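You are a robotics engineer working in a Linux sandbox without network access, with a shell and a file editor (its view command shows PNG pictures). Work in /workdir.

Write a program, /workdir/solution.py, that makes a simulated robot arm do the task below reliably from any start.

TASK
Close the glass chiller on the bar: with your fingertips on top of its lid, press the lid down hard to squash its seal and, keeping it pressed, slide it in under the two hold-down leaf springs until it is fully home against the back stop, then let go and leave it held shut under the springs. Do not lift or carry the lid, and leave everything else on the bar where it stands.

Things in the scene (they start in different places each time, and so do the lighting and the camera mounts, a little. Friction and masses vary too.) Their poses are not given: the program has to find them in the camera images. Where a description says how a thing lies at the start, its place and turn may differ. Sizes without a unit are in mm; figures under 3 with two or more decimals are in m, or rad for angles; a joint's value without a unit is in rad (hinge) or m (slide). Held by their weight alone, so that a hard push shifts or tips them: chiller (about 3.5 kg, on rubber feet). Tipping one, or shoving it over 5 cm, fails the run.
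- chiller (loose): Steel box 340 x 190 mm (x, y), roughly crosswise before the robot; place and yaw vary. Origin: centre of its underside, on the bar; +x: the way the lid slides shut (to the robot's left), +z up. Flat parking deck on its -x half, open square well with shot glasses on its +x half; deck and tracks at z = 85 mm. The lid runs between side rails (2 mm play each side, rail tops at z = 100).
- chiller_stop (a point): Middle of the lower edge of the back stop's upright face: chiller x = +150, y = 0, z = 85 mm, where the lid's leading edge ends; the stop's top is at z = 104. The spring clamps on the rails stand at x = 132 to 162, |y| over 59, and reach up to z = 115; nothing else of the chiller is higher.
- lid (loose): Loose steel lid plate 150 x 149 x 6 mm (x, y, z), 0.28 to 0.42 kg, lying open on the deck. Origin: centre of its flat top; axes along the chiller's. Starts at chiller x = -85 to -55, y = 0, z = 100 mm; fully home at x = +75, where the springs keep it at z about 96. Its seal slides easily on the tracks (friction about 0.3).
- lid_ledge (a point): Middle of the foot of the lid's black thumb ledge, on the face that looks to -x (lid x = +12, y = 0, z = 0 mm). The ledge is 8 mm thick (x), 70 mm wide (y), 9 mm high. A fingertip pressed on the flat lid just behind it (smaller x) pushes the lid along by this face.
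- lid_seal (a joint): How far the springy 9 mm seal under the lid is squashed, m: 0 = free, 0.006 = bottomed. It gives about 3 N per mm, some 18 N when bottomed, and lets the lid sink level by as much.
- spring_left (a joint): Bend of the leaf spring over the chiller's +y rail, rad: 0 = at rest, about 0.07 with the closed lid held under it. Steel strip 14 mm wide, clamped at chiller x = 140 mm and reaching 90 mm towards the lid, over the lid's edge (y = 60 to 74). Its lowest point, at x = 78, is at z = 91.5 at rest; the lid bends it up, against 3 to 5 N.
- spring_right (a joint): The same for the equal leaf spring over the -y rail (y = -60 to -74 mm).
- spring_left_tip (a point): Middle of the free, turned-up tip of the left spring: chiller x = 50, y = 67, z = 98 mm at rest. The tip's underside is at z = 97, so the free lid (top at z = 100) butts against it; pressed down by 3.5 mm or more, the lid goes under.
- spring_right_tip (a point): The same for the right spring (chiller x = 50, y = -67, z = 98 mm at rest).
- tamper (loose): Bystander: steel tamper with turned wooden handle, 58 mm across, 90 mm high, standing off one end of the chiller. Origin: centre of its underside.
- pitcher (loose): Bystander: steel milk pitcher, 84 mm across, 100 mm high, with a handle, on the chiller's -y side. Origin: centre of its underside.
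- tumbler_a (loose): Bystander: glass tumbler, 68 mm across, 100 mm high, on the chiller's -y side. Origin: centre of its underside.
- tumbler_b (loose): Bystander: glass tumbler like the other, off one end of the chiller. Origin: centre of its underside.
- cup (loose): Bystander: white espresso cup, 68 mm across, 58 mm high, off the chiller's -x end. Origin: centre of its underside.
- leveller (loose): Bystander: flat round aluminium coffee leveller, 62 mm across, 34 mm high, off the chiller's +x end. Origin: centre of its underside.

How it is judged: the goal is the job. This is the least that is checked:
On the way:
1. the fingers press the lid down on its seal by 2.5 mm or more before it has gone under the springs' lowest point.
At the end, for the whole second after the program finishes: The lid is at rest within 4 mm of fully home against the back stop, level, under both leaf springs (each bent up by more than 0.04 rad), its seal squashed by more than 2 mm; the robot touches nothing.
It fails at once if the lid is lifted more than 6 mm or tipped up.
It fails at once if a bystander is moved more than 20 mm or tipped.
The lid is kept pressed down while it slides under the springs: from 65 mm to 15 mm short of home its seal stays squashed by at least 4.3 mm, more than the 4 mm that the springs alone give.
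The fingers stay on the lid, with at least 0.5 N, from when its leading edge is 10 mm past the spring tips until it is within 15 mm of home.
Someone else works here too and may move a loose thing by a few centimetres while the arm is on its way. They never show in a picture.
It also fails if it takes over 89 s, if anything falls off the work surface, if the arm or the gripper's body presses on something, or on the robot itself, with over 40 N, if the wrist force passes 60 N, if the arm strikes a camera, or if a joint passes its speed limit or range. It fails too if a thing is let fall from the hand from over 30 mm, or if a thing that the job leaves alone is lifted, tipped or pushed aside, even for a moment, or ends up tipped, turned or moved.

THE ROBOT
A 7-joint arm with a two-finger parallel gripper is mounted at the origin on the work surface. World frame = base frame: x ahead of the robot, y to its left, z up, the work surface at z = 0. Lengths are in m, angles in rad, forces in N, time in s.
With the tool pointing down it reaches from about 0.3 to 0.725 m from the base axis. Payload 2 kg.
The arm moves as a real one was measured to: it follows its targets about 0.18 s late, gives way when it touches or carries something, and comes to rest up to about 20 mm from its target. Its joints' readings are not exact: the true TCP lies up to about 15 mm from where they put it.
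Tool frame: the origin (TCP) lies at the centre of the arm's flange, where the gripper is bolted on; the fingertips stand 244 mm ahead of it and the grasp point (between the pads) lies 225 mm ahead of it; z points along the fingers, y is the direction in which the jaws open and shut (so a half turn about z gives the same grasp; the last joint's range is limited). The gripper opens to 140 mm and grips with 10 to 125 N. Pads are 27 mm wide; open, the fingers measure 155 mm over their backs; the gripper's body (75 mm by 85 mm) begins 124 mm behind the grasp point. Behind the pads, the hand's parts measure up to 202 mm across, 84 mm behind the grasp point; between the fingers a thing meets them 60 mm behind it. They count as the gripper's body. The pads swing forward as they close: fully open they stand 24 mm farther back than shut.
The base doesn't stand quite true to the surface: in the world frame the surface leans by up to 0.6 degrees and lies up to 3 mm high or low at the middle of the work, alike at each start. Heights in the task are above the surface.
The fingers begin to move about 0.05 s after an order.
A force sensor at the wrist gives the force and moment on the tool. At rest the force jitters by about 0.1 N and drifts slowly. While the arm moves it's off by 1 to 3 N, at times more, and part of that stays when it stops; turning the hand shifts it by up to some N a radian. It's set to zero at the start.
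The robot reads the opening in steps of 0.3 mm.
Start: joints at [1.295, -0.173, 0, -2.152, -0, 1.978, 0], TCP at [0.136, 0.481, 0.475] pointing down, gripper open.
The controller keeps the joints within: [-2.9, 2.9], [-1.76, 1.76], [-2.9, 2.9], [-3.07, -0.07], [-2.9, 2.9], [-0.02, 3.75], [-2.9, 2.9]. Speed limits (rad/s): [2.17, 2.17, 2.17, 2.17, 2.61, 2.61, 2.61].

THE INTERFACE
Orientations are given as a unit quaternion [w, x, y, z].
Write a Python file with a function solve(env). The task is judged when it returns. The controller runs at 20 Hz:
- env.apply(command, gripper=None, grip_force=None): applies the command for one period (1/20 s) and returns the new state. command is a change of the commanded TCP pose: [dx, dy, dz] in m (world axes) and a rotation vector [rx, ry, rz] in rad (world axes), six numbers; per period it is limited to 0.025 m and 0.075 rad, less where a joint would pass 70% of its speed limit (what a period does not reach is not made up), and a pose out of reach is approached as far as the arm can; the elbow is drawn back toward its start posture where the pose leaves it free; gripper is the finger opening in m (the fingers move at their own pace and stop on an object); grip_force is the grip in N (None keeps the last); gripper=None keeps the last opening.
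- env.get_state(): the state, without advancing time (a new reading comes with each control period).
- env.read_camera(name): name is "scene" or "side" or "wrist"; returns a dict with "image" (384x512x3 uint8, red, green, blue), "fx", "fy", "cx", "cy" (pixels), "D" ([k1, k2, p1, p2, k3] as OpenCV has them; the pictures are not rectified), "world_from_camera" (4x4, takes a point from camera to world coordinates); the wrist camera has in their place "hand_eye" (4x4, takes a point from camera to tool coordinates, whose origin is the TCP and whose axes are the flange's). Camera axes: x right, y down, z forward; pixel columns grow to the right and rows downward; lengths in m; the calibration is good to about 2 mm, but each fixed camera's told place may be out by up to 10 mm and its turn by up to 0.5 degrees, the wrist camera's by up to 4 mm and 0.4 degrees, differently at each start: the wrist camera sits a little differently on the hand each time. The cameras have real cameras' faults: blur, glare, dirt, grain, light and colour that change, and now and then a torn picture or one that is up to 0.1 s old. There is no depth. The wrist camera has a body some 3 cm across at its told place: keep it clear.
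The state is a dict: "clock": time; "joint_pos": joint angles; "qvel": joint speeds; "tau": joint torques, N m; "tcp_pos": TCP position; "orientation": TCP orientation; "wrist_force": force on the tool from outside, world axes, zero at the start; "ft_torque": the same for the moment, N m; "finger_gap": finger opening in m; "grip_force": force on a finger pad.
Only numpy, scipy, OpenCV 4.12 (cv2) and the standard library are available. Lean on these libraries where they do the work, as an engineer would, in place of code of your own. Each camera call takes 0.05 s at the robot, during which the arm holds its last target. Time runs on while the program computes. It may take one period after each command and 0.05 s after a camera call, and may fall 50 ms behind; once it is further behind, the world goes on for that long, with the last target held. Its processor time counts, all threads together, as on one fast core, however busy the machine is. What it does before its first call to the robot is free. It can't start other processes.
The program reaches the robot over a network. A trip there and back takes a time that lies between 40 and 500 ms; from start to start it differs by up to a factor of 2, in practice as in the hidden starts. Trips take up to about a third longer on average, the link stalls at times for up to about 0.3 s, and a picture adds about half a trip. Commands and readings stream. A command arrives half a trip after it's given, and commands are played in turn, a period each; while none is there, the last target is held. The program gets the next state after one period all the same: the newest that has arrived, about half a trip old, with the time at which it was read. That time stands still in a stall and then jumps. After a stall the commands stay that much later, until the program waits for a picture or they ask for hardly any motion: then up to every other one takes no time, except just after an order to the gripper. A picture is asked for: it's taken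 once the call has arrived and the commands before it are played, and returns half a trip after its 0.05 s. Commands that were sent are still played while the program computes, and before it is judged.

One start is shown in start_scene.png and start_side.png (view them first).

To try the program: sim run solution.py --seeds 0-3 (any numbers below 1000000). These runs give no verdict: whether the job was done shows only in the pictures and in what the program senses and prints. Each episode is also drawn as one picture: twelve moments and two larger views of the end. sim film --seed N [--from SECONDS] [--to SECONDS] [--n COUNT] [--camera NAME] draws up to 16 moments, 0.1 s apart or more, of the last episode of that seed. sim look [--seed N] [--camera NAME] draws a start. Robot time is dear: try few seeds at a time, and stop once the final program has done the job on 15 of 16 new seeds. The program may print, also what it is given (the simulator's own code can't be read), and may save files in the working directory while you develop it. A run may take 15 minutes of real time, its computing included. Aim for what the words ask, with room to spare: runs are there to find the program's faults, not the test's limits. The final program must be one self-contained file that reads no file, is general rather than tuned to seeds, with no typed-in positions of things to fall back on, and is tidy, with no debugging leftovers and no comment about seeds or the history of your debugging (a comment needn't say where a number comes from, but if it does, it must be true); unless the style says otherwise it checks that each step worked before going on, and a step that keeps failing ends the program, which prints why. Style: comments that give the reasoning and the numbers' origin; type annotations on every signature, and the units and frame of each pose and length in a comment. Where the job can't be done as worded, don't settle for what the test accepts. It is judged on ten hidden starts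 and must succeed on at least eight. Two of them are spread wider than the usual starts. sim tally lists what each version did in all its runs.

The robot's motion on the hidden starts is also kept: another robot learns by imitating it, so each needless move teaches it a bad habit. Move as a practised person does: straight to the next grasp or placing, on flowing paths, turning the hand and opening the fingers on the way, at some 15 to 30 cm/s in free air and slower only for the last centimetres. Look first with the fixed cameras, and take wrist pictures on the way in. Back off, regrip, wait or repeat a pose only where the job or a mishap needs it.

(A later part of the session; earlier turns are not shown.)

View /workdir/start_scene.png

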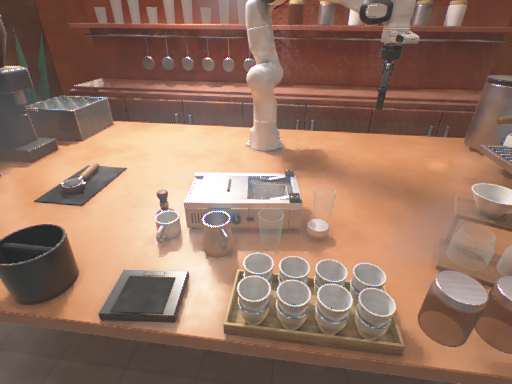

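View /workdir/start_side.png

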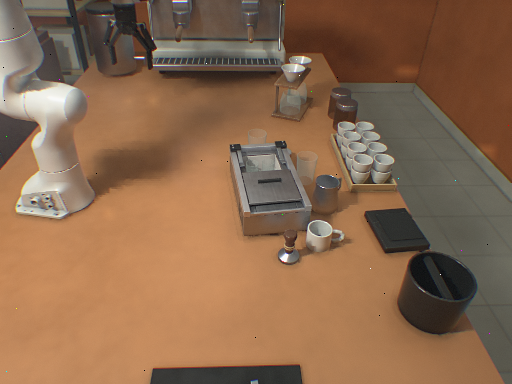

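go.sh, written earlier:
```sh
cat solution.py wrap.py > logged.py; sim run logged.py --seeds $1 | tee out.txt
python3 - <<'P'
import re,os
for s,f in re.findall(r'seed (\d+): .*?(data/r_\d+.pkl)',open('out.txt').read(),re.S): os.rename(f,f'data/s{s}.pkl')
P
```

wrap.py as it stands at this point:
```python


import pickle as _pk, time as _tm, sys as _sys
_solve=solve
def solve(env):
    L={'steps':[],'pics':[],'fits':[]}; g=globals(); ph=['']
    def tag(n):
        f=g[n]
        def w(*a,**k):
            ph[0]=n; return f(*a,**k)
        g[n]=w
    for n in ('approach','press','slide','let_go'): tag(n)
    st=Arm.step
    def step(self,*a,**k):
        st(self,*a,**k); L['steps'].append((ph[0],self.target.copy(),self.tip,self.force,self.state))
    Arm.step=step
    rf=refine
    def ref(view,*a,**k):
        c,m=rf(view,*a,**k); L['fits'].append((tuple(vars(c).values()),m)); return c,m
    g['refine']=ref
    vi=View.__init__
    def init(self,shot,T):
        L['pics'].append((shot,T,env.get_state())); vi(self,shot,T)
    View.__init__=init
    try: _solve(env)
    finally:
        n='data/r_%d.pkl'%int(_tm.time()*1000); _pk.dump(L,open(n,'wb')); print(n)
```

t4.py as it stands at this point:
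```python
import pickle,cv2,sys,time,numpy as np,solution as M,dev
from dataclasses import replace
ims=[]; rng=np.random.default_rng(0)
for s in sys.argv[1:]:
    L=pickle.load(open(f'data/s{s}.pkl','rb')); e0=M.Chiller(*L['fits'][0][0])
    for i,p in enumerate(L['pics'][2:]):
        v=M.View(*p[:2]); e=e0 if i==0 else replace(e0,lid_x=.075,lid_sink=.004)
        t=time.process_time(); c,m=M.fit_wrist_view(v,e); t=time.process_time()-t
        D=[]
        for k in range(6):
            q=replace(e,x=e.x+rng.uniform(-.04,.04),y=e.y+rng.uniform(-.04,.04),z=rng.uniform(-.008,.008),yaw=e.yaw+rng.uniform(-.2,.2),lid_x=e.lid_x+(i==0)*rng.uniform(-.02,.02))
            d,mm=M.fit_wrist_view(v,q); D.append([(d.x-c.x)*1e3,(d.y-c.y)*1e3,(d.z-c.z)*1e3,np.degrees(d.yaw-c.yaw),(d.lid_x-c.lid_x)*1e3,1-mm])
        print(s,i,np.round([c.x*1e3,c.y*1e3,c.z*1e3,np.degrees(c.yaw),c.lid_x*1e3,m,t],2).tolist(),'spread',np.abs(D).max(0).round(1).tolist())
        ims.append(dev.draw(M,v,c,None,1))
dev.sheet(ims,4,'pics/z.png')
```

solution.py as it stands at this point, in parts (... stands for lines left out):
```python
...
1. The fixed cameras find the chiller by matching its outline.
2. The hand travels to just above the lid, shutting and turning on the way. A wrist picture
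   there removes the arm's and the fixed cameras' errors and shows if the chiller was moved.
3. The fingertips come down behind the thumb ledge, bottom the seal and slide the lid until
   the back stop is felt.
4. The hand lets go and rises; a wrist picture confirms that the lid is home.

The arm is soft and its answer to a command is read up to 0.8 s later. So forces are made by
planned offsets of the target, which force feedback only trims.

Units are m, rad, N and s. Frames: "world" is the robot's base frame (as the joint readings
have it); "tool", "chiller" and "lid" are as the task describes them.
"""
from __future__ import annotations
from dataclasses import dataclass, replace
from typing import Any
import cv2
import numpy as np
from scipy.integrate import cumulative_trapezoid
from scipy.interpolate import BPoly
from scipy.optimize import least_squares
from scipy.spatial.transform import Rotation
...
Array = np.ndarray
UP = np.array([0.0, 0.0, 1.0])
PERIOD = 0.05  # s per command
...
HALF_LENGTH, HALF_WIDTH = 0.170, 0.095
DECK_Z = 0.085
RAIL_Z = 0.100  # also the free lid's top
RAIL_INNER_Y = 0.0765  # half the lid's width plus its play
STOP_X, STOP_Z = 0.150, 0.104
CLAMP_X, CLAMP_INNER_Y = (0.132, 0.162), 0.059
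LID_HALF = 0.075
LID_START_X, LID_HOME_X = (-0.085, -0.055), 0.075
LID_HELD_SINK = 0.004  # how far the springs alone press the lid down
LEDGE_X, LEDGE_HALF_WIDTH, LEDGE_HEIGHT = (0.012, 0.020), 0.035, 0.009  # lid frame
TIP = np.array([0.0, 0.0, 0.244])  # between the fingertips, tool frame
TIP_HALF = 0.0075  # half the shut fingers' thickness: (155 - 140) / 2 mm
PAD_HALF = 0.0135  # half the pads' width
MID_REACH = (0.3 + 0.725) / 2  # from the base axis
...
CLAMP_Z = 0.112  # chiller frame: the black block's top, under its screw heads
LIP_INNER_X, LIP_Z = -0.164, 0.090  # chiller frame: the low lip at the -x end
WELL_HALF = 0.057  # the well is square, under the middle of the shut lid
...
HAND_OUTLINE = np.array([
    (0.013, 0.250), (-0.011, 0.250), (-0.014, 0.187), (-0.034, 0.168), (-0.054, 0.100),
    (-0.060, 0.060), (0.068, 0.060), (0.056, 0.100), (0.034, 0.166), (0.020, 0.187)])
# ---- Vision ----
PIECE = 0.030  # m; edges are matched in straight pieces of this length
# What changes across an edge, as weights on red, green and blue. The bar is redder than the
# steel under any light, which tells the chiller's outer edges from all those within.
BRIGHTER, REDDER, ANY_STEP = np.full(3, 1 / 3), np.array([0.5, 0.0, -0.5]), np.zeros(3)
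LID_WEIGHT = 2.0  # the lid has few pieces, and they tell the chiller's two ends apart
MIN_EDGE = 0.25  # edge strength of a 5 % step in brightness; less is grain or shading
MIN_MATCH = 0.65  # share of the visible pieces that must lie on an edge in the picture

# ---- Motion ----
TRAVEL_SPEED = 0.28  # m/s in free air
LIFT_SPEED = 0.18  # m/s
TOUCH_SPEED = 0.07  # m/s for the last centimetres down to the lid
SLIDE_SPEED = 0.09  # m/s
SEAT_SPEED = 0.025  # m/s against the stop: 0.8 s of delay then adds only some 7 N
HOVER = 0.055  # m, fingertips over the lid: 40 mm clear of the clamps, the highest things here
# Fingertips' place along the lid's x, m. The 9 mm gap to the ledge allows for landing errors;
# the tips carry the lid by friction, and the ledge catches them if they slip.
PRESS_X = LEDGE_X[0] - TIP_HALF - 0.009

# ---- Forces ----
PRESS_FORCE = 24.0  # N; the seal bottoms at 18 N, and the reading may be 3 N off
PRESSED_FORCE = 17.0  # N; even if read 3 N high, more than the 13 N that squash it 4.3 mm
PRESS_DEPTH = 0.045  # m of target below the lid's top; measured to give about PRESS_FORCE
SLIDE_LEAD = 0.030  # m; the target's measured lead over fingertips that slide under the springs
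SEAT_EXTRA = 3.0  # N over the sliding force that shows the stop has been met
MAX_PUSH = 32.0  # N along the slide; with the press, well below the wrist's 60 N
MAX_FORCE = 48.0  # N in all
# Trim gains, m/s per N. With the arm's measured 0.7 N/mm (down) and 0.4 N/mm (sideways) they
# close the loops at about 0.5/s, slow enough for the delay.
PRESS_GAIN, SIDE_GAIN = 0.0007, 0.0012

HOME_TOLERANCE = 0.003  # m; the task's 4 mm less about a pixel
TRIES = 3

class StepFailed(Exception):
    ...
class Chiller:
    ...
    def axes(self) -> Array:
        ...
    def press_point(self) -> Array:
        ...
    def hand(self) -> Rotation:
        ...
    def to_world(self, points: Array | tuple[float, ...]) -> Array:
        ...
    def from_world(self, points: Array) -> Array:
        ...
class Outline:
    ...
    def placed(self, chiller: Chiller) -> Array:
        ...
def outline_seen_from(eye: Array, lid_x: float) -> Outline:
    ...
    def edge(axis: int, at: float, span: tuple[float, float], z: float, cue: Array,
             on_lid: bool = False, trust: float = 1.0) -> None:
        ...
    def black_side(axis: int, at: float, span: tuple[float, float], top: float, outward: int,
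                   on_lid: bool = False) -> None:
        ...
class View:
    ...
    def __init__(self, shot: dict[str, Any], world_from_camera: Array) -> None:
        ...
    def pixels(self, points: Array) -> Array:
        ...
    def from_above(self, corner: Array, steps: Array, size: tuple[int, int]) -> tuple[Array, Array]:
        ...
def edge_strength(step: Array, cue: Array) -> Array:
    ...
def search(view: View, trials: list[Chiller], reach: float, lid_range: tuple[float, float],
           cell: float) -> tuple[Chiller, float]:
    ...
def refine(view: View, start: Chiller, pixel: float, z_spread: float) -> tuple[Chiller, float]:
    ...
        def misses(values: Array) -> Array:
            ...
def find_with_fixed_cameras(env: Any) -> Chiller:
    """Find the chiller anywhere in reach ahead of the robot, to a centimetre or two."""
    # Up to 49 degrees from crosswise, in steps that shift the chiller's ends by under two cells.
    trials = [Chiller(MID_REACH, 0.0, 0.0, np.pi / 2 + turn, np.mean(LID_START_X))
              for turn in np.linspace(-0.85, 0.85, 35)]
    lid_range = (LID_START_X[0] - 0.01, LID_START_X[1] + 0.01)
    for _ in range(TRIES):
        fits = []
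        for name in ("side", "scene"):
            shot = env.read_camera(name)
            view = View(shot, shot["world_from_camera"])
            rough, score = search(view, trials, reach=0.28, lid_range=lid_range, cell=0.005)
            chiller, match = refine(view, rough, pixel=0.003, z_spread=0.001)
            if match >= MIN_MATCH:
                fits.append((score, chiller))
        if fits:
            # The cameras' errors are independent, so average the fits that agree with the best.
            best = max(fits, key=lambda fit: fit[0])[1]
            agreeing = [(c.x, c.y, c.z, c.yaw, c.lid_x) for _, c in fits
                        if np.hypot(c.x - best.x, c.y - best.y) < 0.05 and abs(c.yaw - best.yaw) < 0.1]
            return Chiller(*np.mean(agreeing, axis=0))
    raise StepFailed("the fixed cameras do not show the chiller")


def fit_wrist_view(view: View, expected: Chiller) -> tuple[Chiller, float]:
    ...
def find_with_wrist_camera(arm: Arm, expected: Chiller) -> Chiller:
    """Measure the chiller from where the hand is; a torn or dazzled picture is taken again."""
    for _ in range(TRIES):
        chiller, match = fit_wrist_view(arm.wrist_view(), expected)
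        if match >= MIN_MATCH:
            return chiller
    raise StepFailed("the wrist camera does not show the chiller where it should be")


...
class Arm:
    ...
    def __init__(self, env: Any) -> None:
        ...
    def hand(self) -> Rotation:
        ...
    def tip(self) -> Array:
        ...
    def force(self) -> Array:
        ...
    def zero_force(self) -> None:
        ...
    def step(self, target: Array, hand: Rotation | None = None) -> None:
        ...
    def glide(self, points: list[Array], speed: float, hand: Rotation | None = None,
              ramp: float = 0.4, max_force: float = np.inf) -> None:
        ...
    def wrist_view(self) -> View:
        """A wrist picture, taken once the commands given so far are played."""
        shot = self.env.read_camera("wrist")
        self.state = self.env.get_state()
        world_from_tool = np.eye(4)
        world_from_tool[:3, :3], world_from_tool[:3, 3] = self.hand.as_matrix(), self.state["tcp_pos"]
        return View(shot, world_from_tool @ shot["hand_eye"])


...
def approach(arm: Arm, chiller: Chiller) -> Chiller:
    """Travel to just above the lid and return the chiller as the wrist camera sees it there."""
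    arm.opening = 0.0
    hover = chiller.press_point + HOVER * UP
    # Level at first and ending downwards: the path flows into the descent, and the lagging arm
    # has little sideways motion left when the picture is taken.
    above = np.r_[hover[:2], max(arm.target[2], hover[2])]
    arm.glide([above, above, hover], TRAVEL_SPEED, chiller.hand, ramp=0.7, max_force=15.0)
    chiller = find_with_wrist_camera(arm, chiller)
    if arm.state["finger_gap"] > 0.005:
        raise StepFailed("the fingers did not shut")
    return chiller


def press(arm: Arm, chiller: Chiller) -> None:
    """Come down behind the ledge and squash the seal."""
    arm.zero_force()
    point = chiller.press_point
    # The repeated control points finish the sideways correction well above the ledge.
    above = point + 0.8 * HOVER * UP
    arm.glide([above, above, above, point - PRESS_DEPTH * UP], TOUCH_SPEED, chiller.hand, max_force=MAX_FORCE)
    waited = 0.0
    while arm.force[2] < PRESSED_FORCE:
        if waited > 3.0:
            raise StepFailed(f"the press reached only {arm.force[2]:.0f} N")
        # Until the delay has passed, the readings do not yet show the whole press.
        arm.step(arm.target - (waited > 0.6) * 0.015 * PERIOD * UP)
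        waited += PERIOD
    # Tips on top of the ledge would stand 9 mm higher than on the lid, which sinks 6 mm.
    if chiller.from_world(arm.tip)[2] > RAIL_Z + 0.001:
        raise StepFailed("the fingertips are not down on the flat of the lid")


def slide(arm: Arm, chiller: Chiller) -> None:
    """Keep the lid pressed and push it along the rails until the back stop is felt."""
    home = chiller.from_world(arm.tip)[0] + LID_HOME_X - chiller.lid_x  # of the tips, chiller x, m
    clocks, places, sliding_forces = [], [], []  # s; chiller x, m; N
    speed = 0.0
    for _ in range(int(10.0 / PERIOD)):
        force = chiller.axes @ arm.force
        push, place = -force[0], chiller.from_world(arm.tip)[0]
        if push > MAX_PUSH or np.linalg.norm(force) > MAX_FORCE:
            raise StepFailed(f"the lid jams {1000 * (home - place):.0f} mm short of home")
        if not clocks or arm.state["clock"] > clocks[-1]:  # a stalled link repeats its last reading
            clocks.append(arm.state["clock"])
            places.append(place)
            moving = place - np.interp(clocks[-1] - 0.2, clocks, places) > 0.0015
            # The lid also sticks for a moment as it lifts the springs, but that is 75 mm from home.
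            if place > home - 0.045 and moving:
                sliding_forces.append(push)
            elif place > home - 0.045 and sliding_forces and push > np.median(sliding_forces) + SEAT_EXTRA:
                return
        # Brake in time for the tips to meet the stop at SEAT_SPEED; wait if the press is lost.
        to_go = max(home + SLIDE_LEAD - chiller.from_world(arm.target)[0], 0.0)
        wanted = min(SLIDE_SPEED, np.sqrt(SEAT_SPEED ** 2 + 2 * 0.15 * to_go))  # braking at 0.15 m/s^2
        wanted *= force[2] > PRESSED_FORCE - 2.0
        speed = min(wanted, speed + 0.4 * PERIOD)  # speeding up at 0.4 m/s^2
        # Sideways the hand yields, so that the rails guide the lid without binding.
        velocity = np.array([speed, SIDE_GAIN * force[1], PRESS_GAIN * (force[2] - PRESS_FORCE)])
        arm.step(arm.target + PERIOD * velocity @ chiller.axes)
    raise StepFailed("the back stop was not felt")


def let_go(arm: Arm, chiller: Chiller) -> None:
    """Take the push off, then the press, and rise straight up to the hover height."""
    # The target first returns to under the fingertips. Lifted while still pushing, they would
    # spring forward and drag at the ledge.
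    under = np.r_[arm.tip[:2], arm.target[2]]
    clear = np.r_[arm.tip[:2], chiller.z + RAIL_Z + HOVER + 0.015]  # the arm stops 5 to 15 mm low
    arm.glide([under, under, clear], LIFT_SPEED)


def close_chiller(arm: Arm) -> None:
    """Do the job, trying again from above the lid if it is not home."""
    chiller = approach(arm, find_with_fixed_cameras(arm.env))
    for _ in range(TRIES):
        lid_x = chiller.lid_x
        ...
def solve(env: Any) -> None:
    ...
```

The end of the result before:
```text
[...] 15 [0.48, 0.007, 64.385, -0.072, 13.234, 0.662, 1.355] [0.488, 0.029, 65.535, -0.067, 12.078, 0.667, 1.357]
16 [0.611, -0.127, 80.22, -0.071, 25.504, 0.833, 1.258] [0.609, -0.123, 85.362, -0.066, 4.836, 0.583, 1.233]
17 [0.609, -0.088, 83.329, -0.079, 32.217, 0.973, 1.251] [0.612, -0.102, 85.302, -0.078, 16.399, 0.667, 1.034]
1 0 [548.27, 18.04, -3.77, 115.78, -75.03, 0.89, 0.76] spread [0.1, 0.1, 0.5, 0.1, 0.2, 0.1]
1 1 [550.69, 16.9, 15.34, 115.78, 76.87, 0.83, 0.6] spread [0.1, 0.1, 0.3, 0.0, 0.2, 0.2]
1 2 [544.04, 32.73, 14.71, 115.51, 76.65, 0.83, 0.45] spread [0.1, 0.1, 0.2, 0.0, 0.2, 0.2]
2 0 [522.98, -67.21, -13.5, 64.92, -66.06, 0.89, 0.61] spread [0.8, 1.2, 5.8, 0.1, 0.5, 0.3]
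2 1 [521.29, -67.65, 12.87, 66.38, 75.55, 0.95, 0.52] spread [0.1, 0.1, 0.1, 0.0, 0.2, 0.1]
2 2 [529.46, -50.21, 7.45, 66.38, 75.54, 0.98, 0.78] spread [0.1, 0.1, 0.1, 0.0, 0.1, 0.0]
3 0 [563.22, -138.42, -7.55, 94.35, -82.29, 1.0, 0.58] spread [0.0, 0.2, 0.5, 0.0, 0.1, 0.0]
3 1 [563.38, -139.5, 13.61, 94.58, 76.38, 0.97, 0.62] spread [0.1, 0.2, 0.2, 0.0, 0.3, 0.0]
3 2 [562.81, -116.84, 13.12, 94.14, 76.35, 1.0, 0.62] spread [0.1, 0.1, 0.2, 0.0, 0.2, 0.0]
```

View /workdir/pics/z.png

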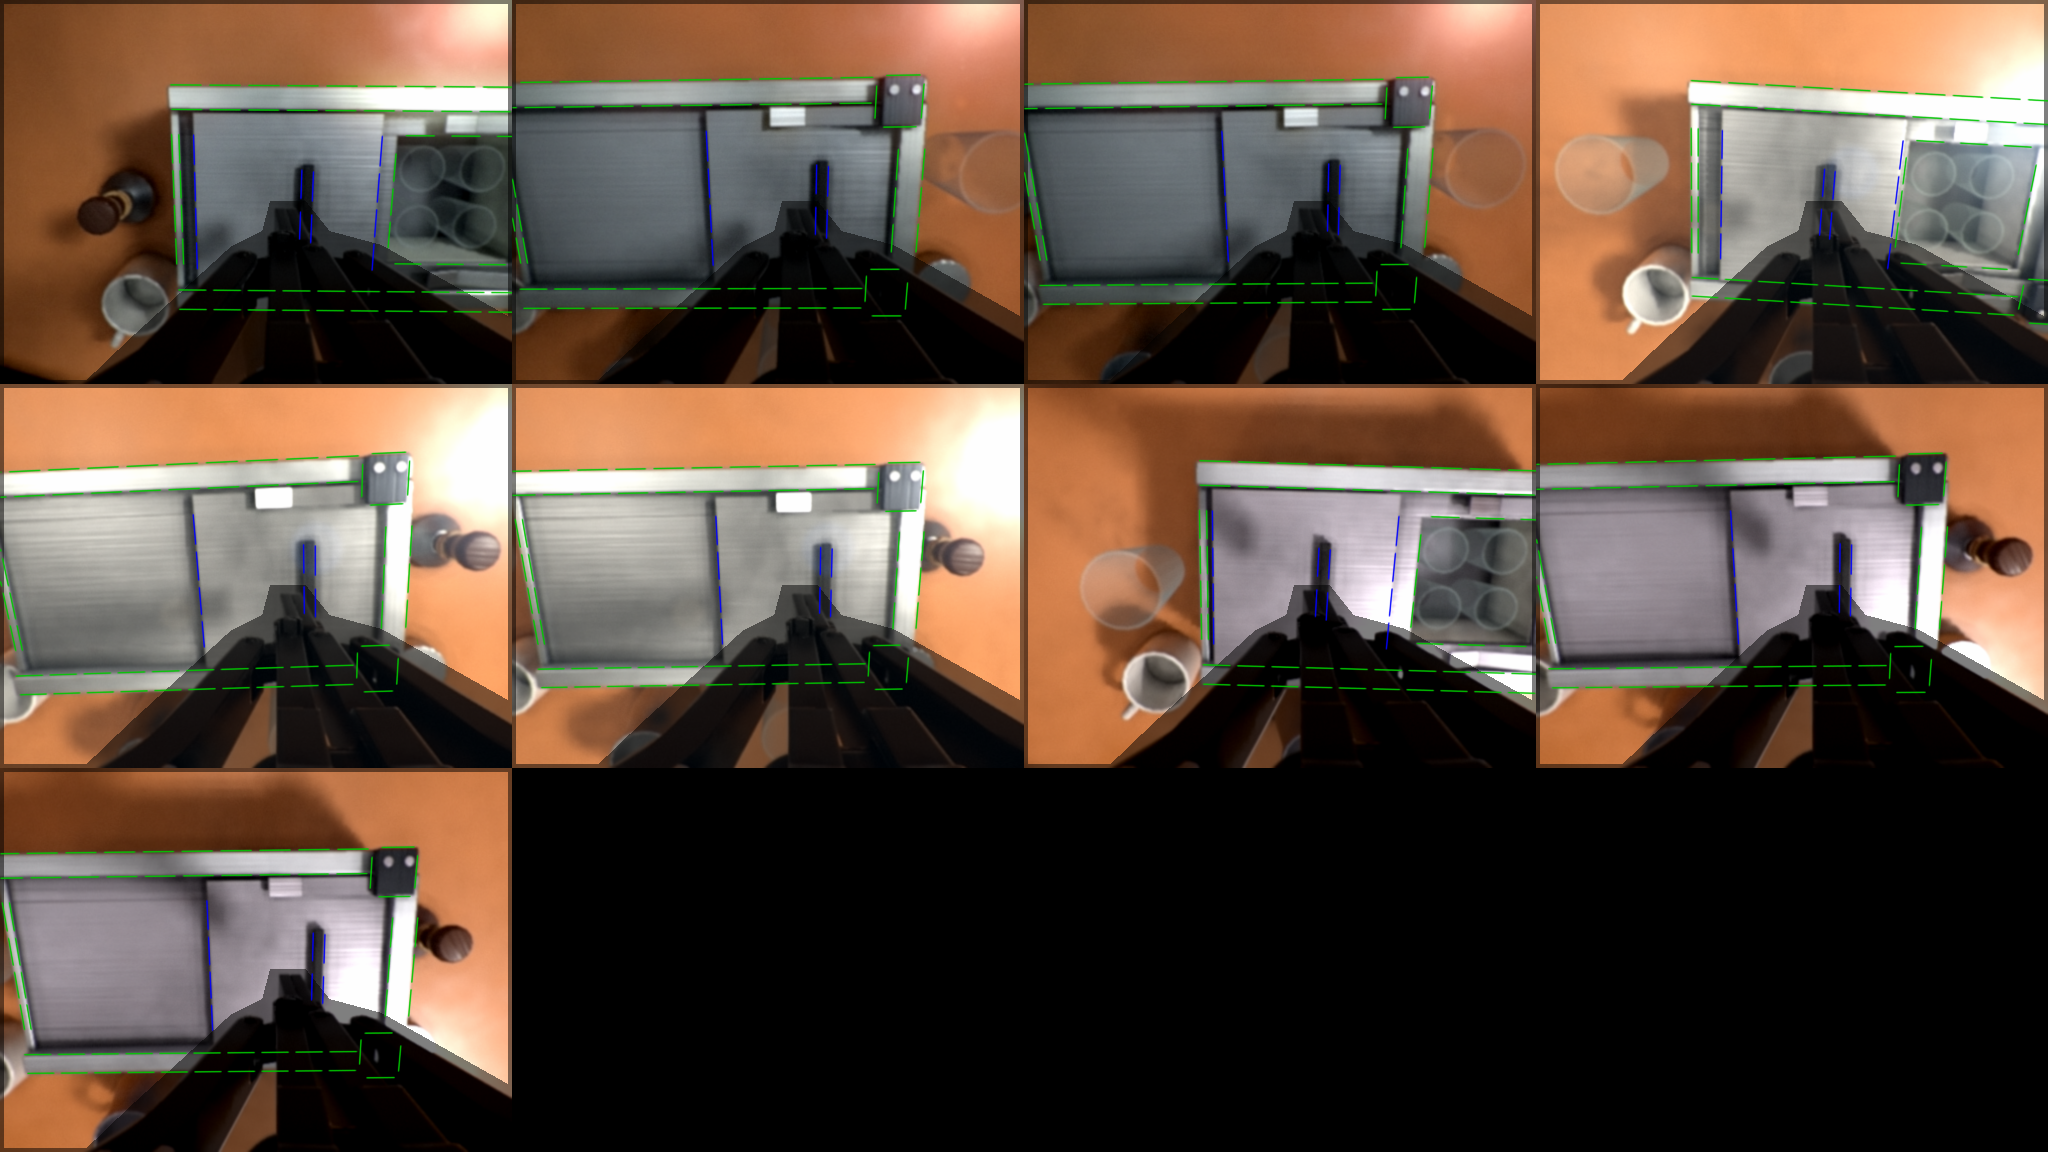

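```bash
cd /workdir; python3 - <<'E'
s=open('solution.py').read()
def rep(a,b):
    global s
    assert s.count(a)>=1,a
    s=s.replace(a,b)
a=s.index('    for _ in range(TRIES):\n        fits = []'); b=s.index('    raise StepFailed("the fixed cameras')
s=s[:a]+'''    # The side camera looks down the length of the lid and sees it best, so it is asked first.
    for name in ("side", "scene") * 2:
        shot = env.read_camera(name)
        view = View(shot, shot["world_from_camera"])
        rough, score = search(view, trials, reach=0.28, lid_range=lid_range, cell=0.005)
        chiller, match = refine(view, rough, pixel=0.003, z_spread=0.001)
        if score >= MIN_SCORE and match >= MIN_MATCH:
            return chiller
'''+s[b:]
rep("MIN_MATCH = 0.65  #","MIN_SCORE = 8.0  # of a search over the whole bar; the chiller scores 13 to 35 from the side\nMIN_MATCH = 0.6  #")
a=s.index("SEAT_SPEED = "); b=s.index("# Fingertips' place")
s=s[:a]+'''SEAT_SPEED = 0.010  # m/s against the stop: a second of delay then adds only some 3 N
SETTLE = 0.2  # s; the arm's stated lag, to let it arrive before a picture
HOVER = 0.070  # m, fingertips over the lid for pictures; well clear of the clamps and bystanders
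HOVER_AHEAD = 0.055  # m along the slide, to bring the clamps into the first wrist picture
'''+s[b:]
a=s.index("PRESS_FORCE = "); b=s.index("# Trim gains")
s=s[:a]+'''PRESS_FORCE = 23.0  # N; the seal bottoms at 18 N, and the reading may be 3 N off
PRESSED_FORCE = 16.0  # N; even if read 3 N high, the 13 N that squash the seal by 4.3 mm
PRESS_DEPTH = 0.045  # m of target below the lid's top; measured to give about PRESS_FORCE
PUSH_STIFFNESS = 330.0  # N/m of the arm along the slide, measured at the fingertips
USUAL_DRAG = 12.0  # N to slide the pressed lid under the springs, as measured
SEAT_EXTRA = 2.5  # N over the drag that shows the stop; little, as the chiller slips from some 21 N
MAX_PUSH = 30.0  # N along the slide; with the press, well below the wrist's 60 N
MAX_FORCE = 48.0  # N in all
'''+s[b:]
rep("is read up to 0.8 s later","is read up to a second later")
rep('''        """A wrist picture, taken once the commands given so far are played."""
''','''        """A wrist picture. The pose is read later than the exposure, so the arm must have arrived."""
        for _ in range(round(SETTLE / PERIOD)):
            self.step(self.target)
''')
a=s.index("    hover = chiller.press_point"); b=s.index("    chiller = find_with_wrist_camera(arm, chiller)\n")
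s=s[:a]+'''    # The arm comes from the chiller's +x end, so this point lies on its way in.
    hover = chiller.press_point + HOVER * UP + HOVER_AHEAD * chiller.axes[0]
    # Level at first, then curving down into the descent.
    bend = arm.target + 0.9 * (hover - arm.target) * (1.0, 1.0, 0.0)
    arm.glide([bend, hover], TRAVEL_SPEED, chiller.hand, ramp=0.9, max_force=15.0)
'''+s[b:]
rep('''    above = point + 0.8 * HOVER * UP
    arm.glide([above, above, above, point - PRESS_DEPTH * UP], TOUCH_SPEED, chiller.hand, max_force=MAX_FORCE)
''','''    above = [point + share * HOVER * UP for share in (0.7, 0.6, 0.4)]
    arm.glide([*above, point - PRESS_DEPTH * UP], TOUCH_SPEED, chiller.hand, max_force=MAX_FORCE)
''')
rep("The repeated control points finish the sideways correction well above the ledge.","Control points straight over the spot finish the sideways move well above the ledge.")
rep("RAIL_Z + 0.001:","RAIL_Z + 0.002:")
a=s.index("def slide("); b=s.index("def let_go(")
s=s[:a]+'''def slide(arm: Arm, chiller: Chiller) -> None:
    """Keep the lid pressed and push it along the rails until the back stop is felt."""
    home = chiller.from_world(arm.tip)[0] + LID_HOME_X - chiller.lid_x  # of the tips, chiller x, m
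    clocks, places, drags = [], [], []  # s; chiller x, m; N
    drag, speed, felt = USUAL_DRAG, 0.0, 0
    for _ in range(int(15.0 / PERIOD)):
        force = chiller.axes @ arm.force
        push, place = -force[0], chiller.from_world(arm.tip)[0]
        if push > MAX_PUSH or np.linalg.norm(force) > MAX_FORCE:
            raise StepFailed(f"the lid jams {1000 * (home - place):.0f} mm short of home")
        if place > home + 0.030:  # more than slipping tips explain: the chiller may be sliding
            raise StepFailed("the back stop is not where it should be")
        if not clocks or arm.state["clock"] > clocks[-1]:  # a stalled link repeats its last reading
            clocks.append(arm.state["clock"])
            places.append(place)
            # The lid also sticks as it lifts the springs, but that is over by 50 mm from home.
            if place > home - 0.050:
                sliding = place < home and place - np.interp(clocks[-1] - 0.2, clocks, places) > 0.001
                if sliding:
                    drags.append(push)
                    drag = float(np.median(drags))
                felt = felt + 1 if not sliding and push > drag + SEAT_EXTRA else 0
                if felt == 2:  # twice running, so not a spike of the sensor
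                    return
        # The readings come too late to brake on. The target brakes by plan, to where the soft
        # arm just brings the lid to the stop, and only creeps on from there.
        goal = home + (drag + SEAT_EXTRA) / PUSH_STIFFNESS
        to_go = max(goal - chiller.from_world(arm.target)[0], 0.0)
        wanted = min(SLIDE_SPEED, np.sqrt(SEAT_SPEED ** 2 + 2 * 0.12 * to_go))  # braking at 0.12 m/s^2
        if force[2] < PRESSED_FORCE - 1.0:  # wait for the trim to restore the press
            wanted = 0.0
        speed = min(wanted, speed + 0.4 * PERIOD)  # speeding up at 0.4 m/s^2
        # Sideways the hand yields, so that the rails guide the lid without binding.
        velocity = np.array([speed, SIDE_GAIN * force[1], PRESS_GAIN * (force[2] - PRESS_FORCE)])
        arm.step(arm.target + PERIOD * velocity @ chiller.axes)
    raise StepFailed("the back stop was not felt")


'''+s[b:]
rep("HOVER + 0.015]  # the arm stops 5 to 15 mm low","HOVER]")
rep("arm.glide([under, under, clear], LIFT_SPEED)","arm.glide([under, under, clear], LIFT_SPEED, ramp=0.6)")
open('solution.py','w').write(s)
t=open('an.py').read()
open('wrap.py','r')
w=open('wrap.py').read().replace("rf=refine","rf=refine; fw=fit_wrist_view").replace("c,m=rf(view,*a,**k); L['fits'].append((tuple(vars(c).values()),m)); return c,m","""c,m=rf(view,*a,**k)
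        if len(L['fits'])==len(L['pics']): L['fits'].pop()
        L['fits'].append((tuple(vars(c).values()),m)); return c,m""")
open('wrap.py','w').write(w)
E
sed -i "s/L\['pics'\]\[2:\]/[p for p in L['pics'] if 'hand_eye' in p[0]]/" t4.py; mkdir -p old; mv data/s*.pkl old/
bash go.sh 2-5; python3 an.py 4 -v | head -90;  python3 an.py 2 3 4 5
```

View /workdir/pics/z.png

```text
seed 2: ran (16.07 s, 0.67 s of it while the program computed)
  peaks (forces smoothed over 0.04 s; joint_speed as a share of its limit): {'wrist_N': 30.49, 'joint_speed': 0.24}
  printed:
    The lid is shut, seen 0.6 mm from home.
    data/r_1799221687330.pkl
seed 3: ran (16.79 s, 0.74 s of it while the program computed)
  peaks (forces smoothed over 0.04 s; joint_speed as a share of its limit): {'wrist_N': 27.0, 'joint_speed': 0.3}
  printed:
    The lid is shut, seen 1.5 mm from home.
    data/r_1799221691131.pkl
seed 4: ran (15.88 s, 0.63 s of it while the program computed)
  peaks (forces smoothed over 0.04 s; joint_speed as a share of its limit): {'wrist_N': 29.95, 'joint_speed': 0.26}
  printed:
    The lid is shut, seen 1.4 mm from home.
    data/r_1799221687971.pkl
seed 5: ran (15.12 s, 0.69 s of it while the program computed)
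  peaks (forces smoothed over 0.04 s; joint_speed as a share of its limit): {'wrist_N': 29.71, 'joint_speed': 0.19}
  printed:
    The lid is shut, seen 0.8 mm from home.
    data/r_1799221685597.pkl
seed 2 drawn, picture: /workdir/pics/film_10_2.png
seed 3 drawn, picture: /workdir/pics/film_10_3.png
seed 4 drawn, picture: /workdir/pics/film_10_4.png
seed 5 drawn, picture: /workdir/pics/film_10_5.png
4 run
== seed 4
  fit t=0.57 [ 566.3  -69.0    0.0] yaw 66.1 lid -68.9 match 0.89
  fit t=5.55 [ 568.8  -74.9   -2.2] yaw 65.9 lid -65.3 match 0.96
  fit t=14.21 [ 568.3  -77.0   -0.9] yaw 66.0 lid 76.4 match 0.98
press    5.88 [ -14.1    4.7  172.2] [ -18.7   10.2  169.3] [  -0.1    0.1   -0.1]
press    5.97 [ -15.1    4.6  171.8] [ -18.7   10.3  169.3] [  -0.0    0.0   -0.1]
press    6.08 [ -18.1    4.4  170.5] [ -18.7   10.3  169.3] [  -0.0    0.0   -0.0]
press    6.17 [ -23.3    3.9  168.3] [ -18.7   10.3  169.3] [   0.0    0.1   -0.0]
press    6.23 [ -29.5    3.4  165.5] [ -18.7   10.3  169.3] [  -0.1    0.1   -0.1]
press    6.33 [ -35.7    2.9  162.6] [ -18.7   10.3  169.3] [  -0.1    0.2    0.0]
press    6.43 [ -41.8    2.4  159.6] [ -18.7   10.3  169.3] [  -0.2    0.0   -0.0]
press    6.57 [ -47.8    1.9  156.2] [ -18.6   10.3  169.3] [   0.1    0.1    0.1]
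press    6.67 [ -53.6    1.4  152.5] [ -18.7   10.3  169.2] [  -0.0    0.0   -0.0]
press    6.72 [ -58.9    0.9  148.2] [ -19.0   10.2  169.1] [   0.2    0.1   -0.1]
press    6.82 [ -63.3    0.6  142.9] [ -20.9    9.8  169.0] [   0.7    0.3   -0.5]
press    6.97 [ -66.3    0.3  136.8] [ -27.2    8.1  168.2] [   0.4   -0.9    0.3]
press    7.07 [ -68.0    0.2  130.2] [ -33.0    6.1  166.8] [  -0.9    0.1    0.4]
press    7.12 [ -68.9    0.1  123.4] [ -36.4    5.1  165.5] [  -0.7   -0.7   -0.9]
press    7.12 [ -69.3    0.0  116.5] [ -36.4    5.1  165.5] [  -0.7   -0.7   -0.9]
press    7.22 [ -69.6    0.0  109.7] [ -41.1    4.1  163.2] [  -0.6   -0.3   -0.2]
press    7.32 [ -69.7    0.0  102.8] [ -45.9    3.5  160.4] [   0.2   -1.0    1.0]
press    7.54 [ -69.7    0.0   95.9] [ -58.3    2.3  152.1] [   0.1   -0.3    0.5]
press    7.64 [ -69.8    0.0   89.1] [ -63.6    1.8  147.5] [   0.7    0.5    0.7]
press    7.74 [ -69.8    0.0   82.2] [ -67.8    1.5  141.9] [  -0.5   -0.4    0.5]
press    7.84 [ -69.8    0.0   75.3] [ -70.5    1.4  135.6] [  -0.4   -0.1    0.2]
press    7.94 [ -69.8    0.0   68.5] [ -71.8    1.3  128.7] [   0.9    0.6   -0.1]
press    8.04 [ -69.8    0.0   62.0] [ -72.4    1.4  121.6] [  -0.1    0.0    0.2]
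press    8.17 [ -69.8    0.0   57.5] [ -72.8    1.3  112.8] [  -1.1   -0.4    0.1]
press    8.27 [ -69.8    0.0   55.4] [ -73.0    1.3  105.9] [   0.1   -0.0    0.4]
press    8.28 [ -69.8   -0.0   55.0] [ -73.0    1.3  105.3] [   0.4    0.2    0.1]
press    8.38 [ -69.8   -0.0   55.0] [ -73.0    1.2   99.6] [  -0.5    3.1    7.7]
press    8.47 [ -69.8   -0.0   55.0] [ -72.9    0.9   99.1] [  -0.6    3.1   10.2]
press    8.67 [ -69.8   -0.0   55.0] [ -72.5   -0.4   97.3] [  -1.0    3.8   15.3]
slide    8.73 [ -68.8    0.3   54.8] [ -72.4   -0.4   96.3] [  -1.3    4.8   17.8]
slide    8.79 [ -63.8    0.9   54.4] [ -72.4   -0.5   96.0] [  -1.8    6.6   21.9]
slide    8.89 [ -55.3    1.7   54.4] [ -72.4   -0.5   95.9] [  -2.2    7.6   25.8]
slide    8.97 [ -46.3    2.7   54.7] [ -72.4   -0.5   95.9] [  -2.3    7.7   27.0]
slide    9.00 [ -37.3    3.6   55.0] [ -72.4   -0.5   95.9] [  -2.4    7.9   27.2]
slide    9.10 [ -28.3    4.6   55.3] [ -72.4   -0.4   95.9] [  -2.5    8.0   27.5]
slide    9.35 [ -19.3    5.5   55.6] [ -72.4   -0.4   95.8] [  -2.7    8.1   27.5]
slide    9.44 [ -10.3    6.5   55.9] [ -72.4   -0.4   95.8] [  -2.7    8.0   27.5]
slide    9.54 [  -1.3    7.5   56.2] [ -72.3   -0.4   95.8] [  -3.6    8.1   27.9]
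slide    9.64 [   7.7    8.4   56.5] [ -72.0   -0.5   95.8] [  -5.8    7.7   27.9]
slide    9.75 [  16.7    9.3   56.9] [ -71.3   -0.4   95.8] [  -8.7    7.0   28.2]
slide    9.85 [  25.7   10.1   57.2] [ -68.0   -0.5   95.9] [  -8.9    5.5   24.6]
slide    9.97 [  34.7   10.7   57.3] [ -57.8   -0.5   95.9] [  -7.7    4.2   23.5]
slide   10.07 [  43.7   11.2   57.3] [ -47.4   -0.6   95.8] [  -7.2    3.7   22.2]
slide   10.12 [  52.7   11.6   57.2] [ -43.0   -0.6   95.8] [  -6.1    3.1   21.8]
slide   10.19 [  61.7   11.9   57.2] [ -35.2   -0.6   95.8] [  -5.1    2.2   22.3]
slide   10.29 [  70.7   12.1   57.1] [ -24.9   -0.7   95.8] [  -5.8    1.0   21.4]
slide   10.47 [  79.7   12.2   56.9] [ -10.0   -0.7   95.9] [  -8.9    0.8   21.7]
slide   10.57 [  88.2   12.3   56.8] [  -6.7   -0.8   95.9] [ -10.4    0.8   21.5]
slide   10.57 [  95.5   12.4   56.7] [  -6.7   -0.8   95.9] [ -10.4    0.8   21.5]
slide   10.67 [ 101.5   12.5   56.6] [  -3.3   -0.9   95.9] [ -11.8    1.2   22.3]
slide   10.77 [ 106.3   12.7   56.6] [   1.5   -0.9   95.9] [ -12.2    0.0   20.8]
slide   10.97 [ 109.7   12.7   56.5] [  18.8   -1.0   95.9] [ -11.2    0.3   22.8]
slide   11.04 [ 110.7   12.8   56.4] [  26.0   -1.0   95.9] [ -10.9    1.2   22.5]
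slide   11.14 [ 111.7   12.9   56.4] [  35.5   -0.9   95.9] [ -10.9    0.1   22.5]
slide   11.24 [ 112.7   13.0   56.3] [  44.8   -0.8   95.9] [ -11.7    1.2   22.2]
slide   11.36 [ 113.7   13.1   56.3] [  55.3   -0.6   95.9] [ -11.3    1.3   21.7]
slide   11.46 [ 114.7   13.2   56.2] [  63.7   -0.5   95.8] [ -10.3    0.2   22.0]
slide   11.57 [ 115.7   13.2   56.1] [  70.1   -0.6   95.8] [ -13.9    0.9   23.5]
let_go  11.68 [ 116.1   13.3   56.1] [  70.2   -0.6   95.8] [ -14.5    0.1   22.6]
let_go  11.77 [ 114.9   12.9   56.1] [  70.2   -0.7   95.8] [ -15.1    0.3   23.0]
let_go  11.87 [ 110.8   11.7   56.1] [  70.2   -0.7   95.8] [ -15.6    0.4   23.3]
let_go  11.97 [ 102.6    9.2   56.2] [  70.3   -0.7   95.8] [ -15.9    0.4   23.4]
let_go  12.07 [  90.4    5.5   57.7] [  70.3   -0.7   95.8] [ -16.0    0.4   23.3]
let_go  12.17 [  77.9    1.7   66.3] [  70.4   -0.7   95.8] [ -16.4    0.3   23.5]
let_go  12.28 [  72.7    0.2   82.9] [  70.4   -0.7   95.8] [ -16.8    0.4   23.5]
let_go  12.30 [  71.0   -0.4  100.4] [  70.4   -0.7   95.8] [ -17.0    0.4   23.5]
let_go  12.47 [  70.4   -0.5  118.1] [  70.6   -0.8   95.8] [ -17.0    0.4   23.7]
let_go  12.57 [  70.2   -0.6  135.2] [  70.6   -0.8   95.8] [ -16.8    0.4   23.7]
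let_go  12.65 [  70.1   -0.6  149.8] [  70.5   -0.9   95.8] [ -15.6    0.7   23.7]
let_go  12.74 [  70.1   -0.6  160.6] [  70.2   -1.0   95.8] [ -13.1    2.2   23.8]
let_go  12.84 [  70.1   -0.6  167.0] [  69.8   -1.1   95.8] [  -8.8    4.0   24.0]
let_go  12.98 [  70.1   -0.6  169.6] [  69.2   -1.3   96.0] [  -3.4    3.4   17.2]
let_go  13.08 [  70.1   -0.6  170.0] [  69.0   -1.3   96.5] [  -0.8    1.8    7.5]
let_go  13.15 [  70.1   -0.6  170.0] [  68.8   -1.4   97.6] [  -0.4    0.5    2.0]
let_go  13.25 [  70.1   -0.6  170.0] [  68.4   -1.5  101.0] [   0.1    0.5   -1.0]
  land lid-x -7.2 y -0.4 z 96.3 | travel-need 2.3 | Fz 20.3..28.2 z 95.8..95.9 | push max 17.0 end 14.3 | |Fy| 8.3 | drift in letgo -1.8..0.5 | t [3.65, 2.9, 2.9, 1.65]
== seed 2
  fit t=0.61 [ 530.9  -48.0    0.0] yaw 66.9 lid -68.5 match 0.88
  fit t=5.62 [ 521.5  -67.2   -0.3] yaw 66.4 lid -66.4 match 0.90
  fit t=14.34 [ 521.6  -67.8    0.6] yaw 66.4 lid 75.6 match 0.95
  land lid-x -7.0 y 0.8 z 93.6 | travel-need 2.2 | Fz 20.1..26.0 z 93.5..93.6 | push max 19.2 end 15.5 | |Fy| 8.0 | drift in letgo -1.3..0.3 | t [3.55, 3.1, 2.95, 1.65]
== seed 3
  fit t=0.56 [ 569.8 -132.9   -0.4] yaw 94.6 lid -79.9 match 0.97
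  fit t=5.78 [ 563.8 -139.4    2.6] yaw 94.5 lid -81.1 match 0.98
  fit t=14.93 [ 563.3 -139.9    5.0] yaw 94.6 lid 76.5 match 1.00
  land lid-x -5.1 y 0.6 z 92.1 | travel-need 4.2 | Fz 19.8..24.0 z 90.9..91.9 | push max 16.7 end 13.9 | |Fy| 7.5 | drift in letgo -1.7..0.3 | t [3.9, 2.95, 3.6, 1.7]
== seed 4
  fit t=0.57 [ 566.3  -69.0    0.0] yaw 66.1 lid -68.9 match 0.89
  fit t=5.55 [ 568.8  -74.9   -2.2] yaw 65.9 lid -65.3 match 0.96
  fit t=14.21 [ 568.3  -77.0   -0.9] yaw 66.0 lid 76.4 match 0.98
  land lid-x -7.2 y -0.4 z 96.3 | travel-need 2.3 | Fz 20.3..28.2 z 95.8..95.9 | push max 17.0 end 14.3 | |Fy| 8.3 | drift in letgo -1.8..0.5 | t [3.65, 2.9, 2.9, 1.65]
== seed 5
  fit t=0.57 [ 522.6  175.4    0.1] yaw 78.1 lid -88.2 match 0.96
  fit t=4.88 [ 527.5  156.9   -1.8] yaw 77.5 lid -82.2 match 1.00
  fit t=13.50 [ 527.8  155.4   -0.9] yaw 77.4 lid 75.8 match 0.83
  land lid-x -6.9 y -1.2 z 94.2 | travel-need 1.3 | Fz 20.5..26.6 z 93.8..94.2 | push max 17.1 end 13.9 | |Fy| 7.2 | drift in letgo -0.8..0.4 | t [3.0, 2.95, 2.95, 1.65]
```

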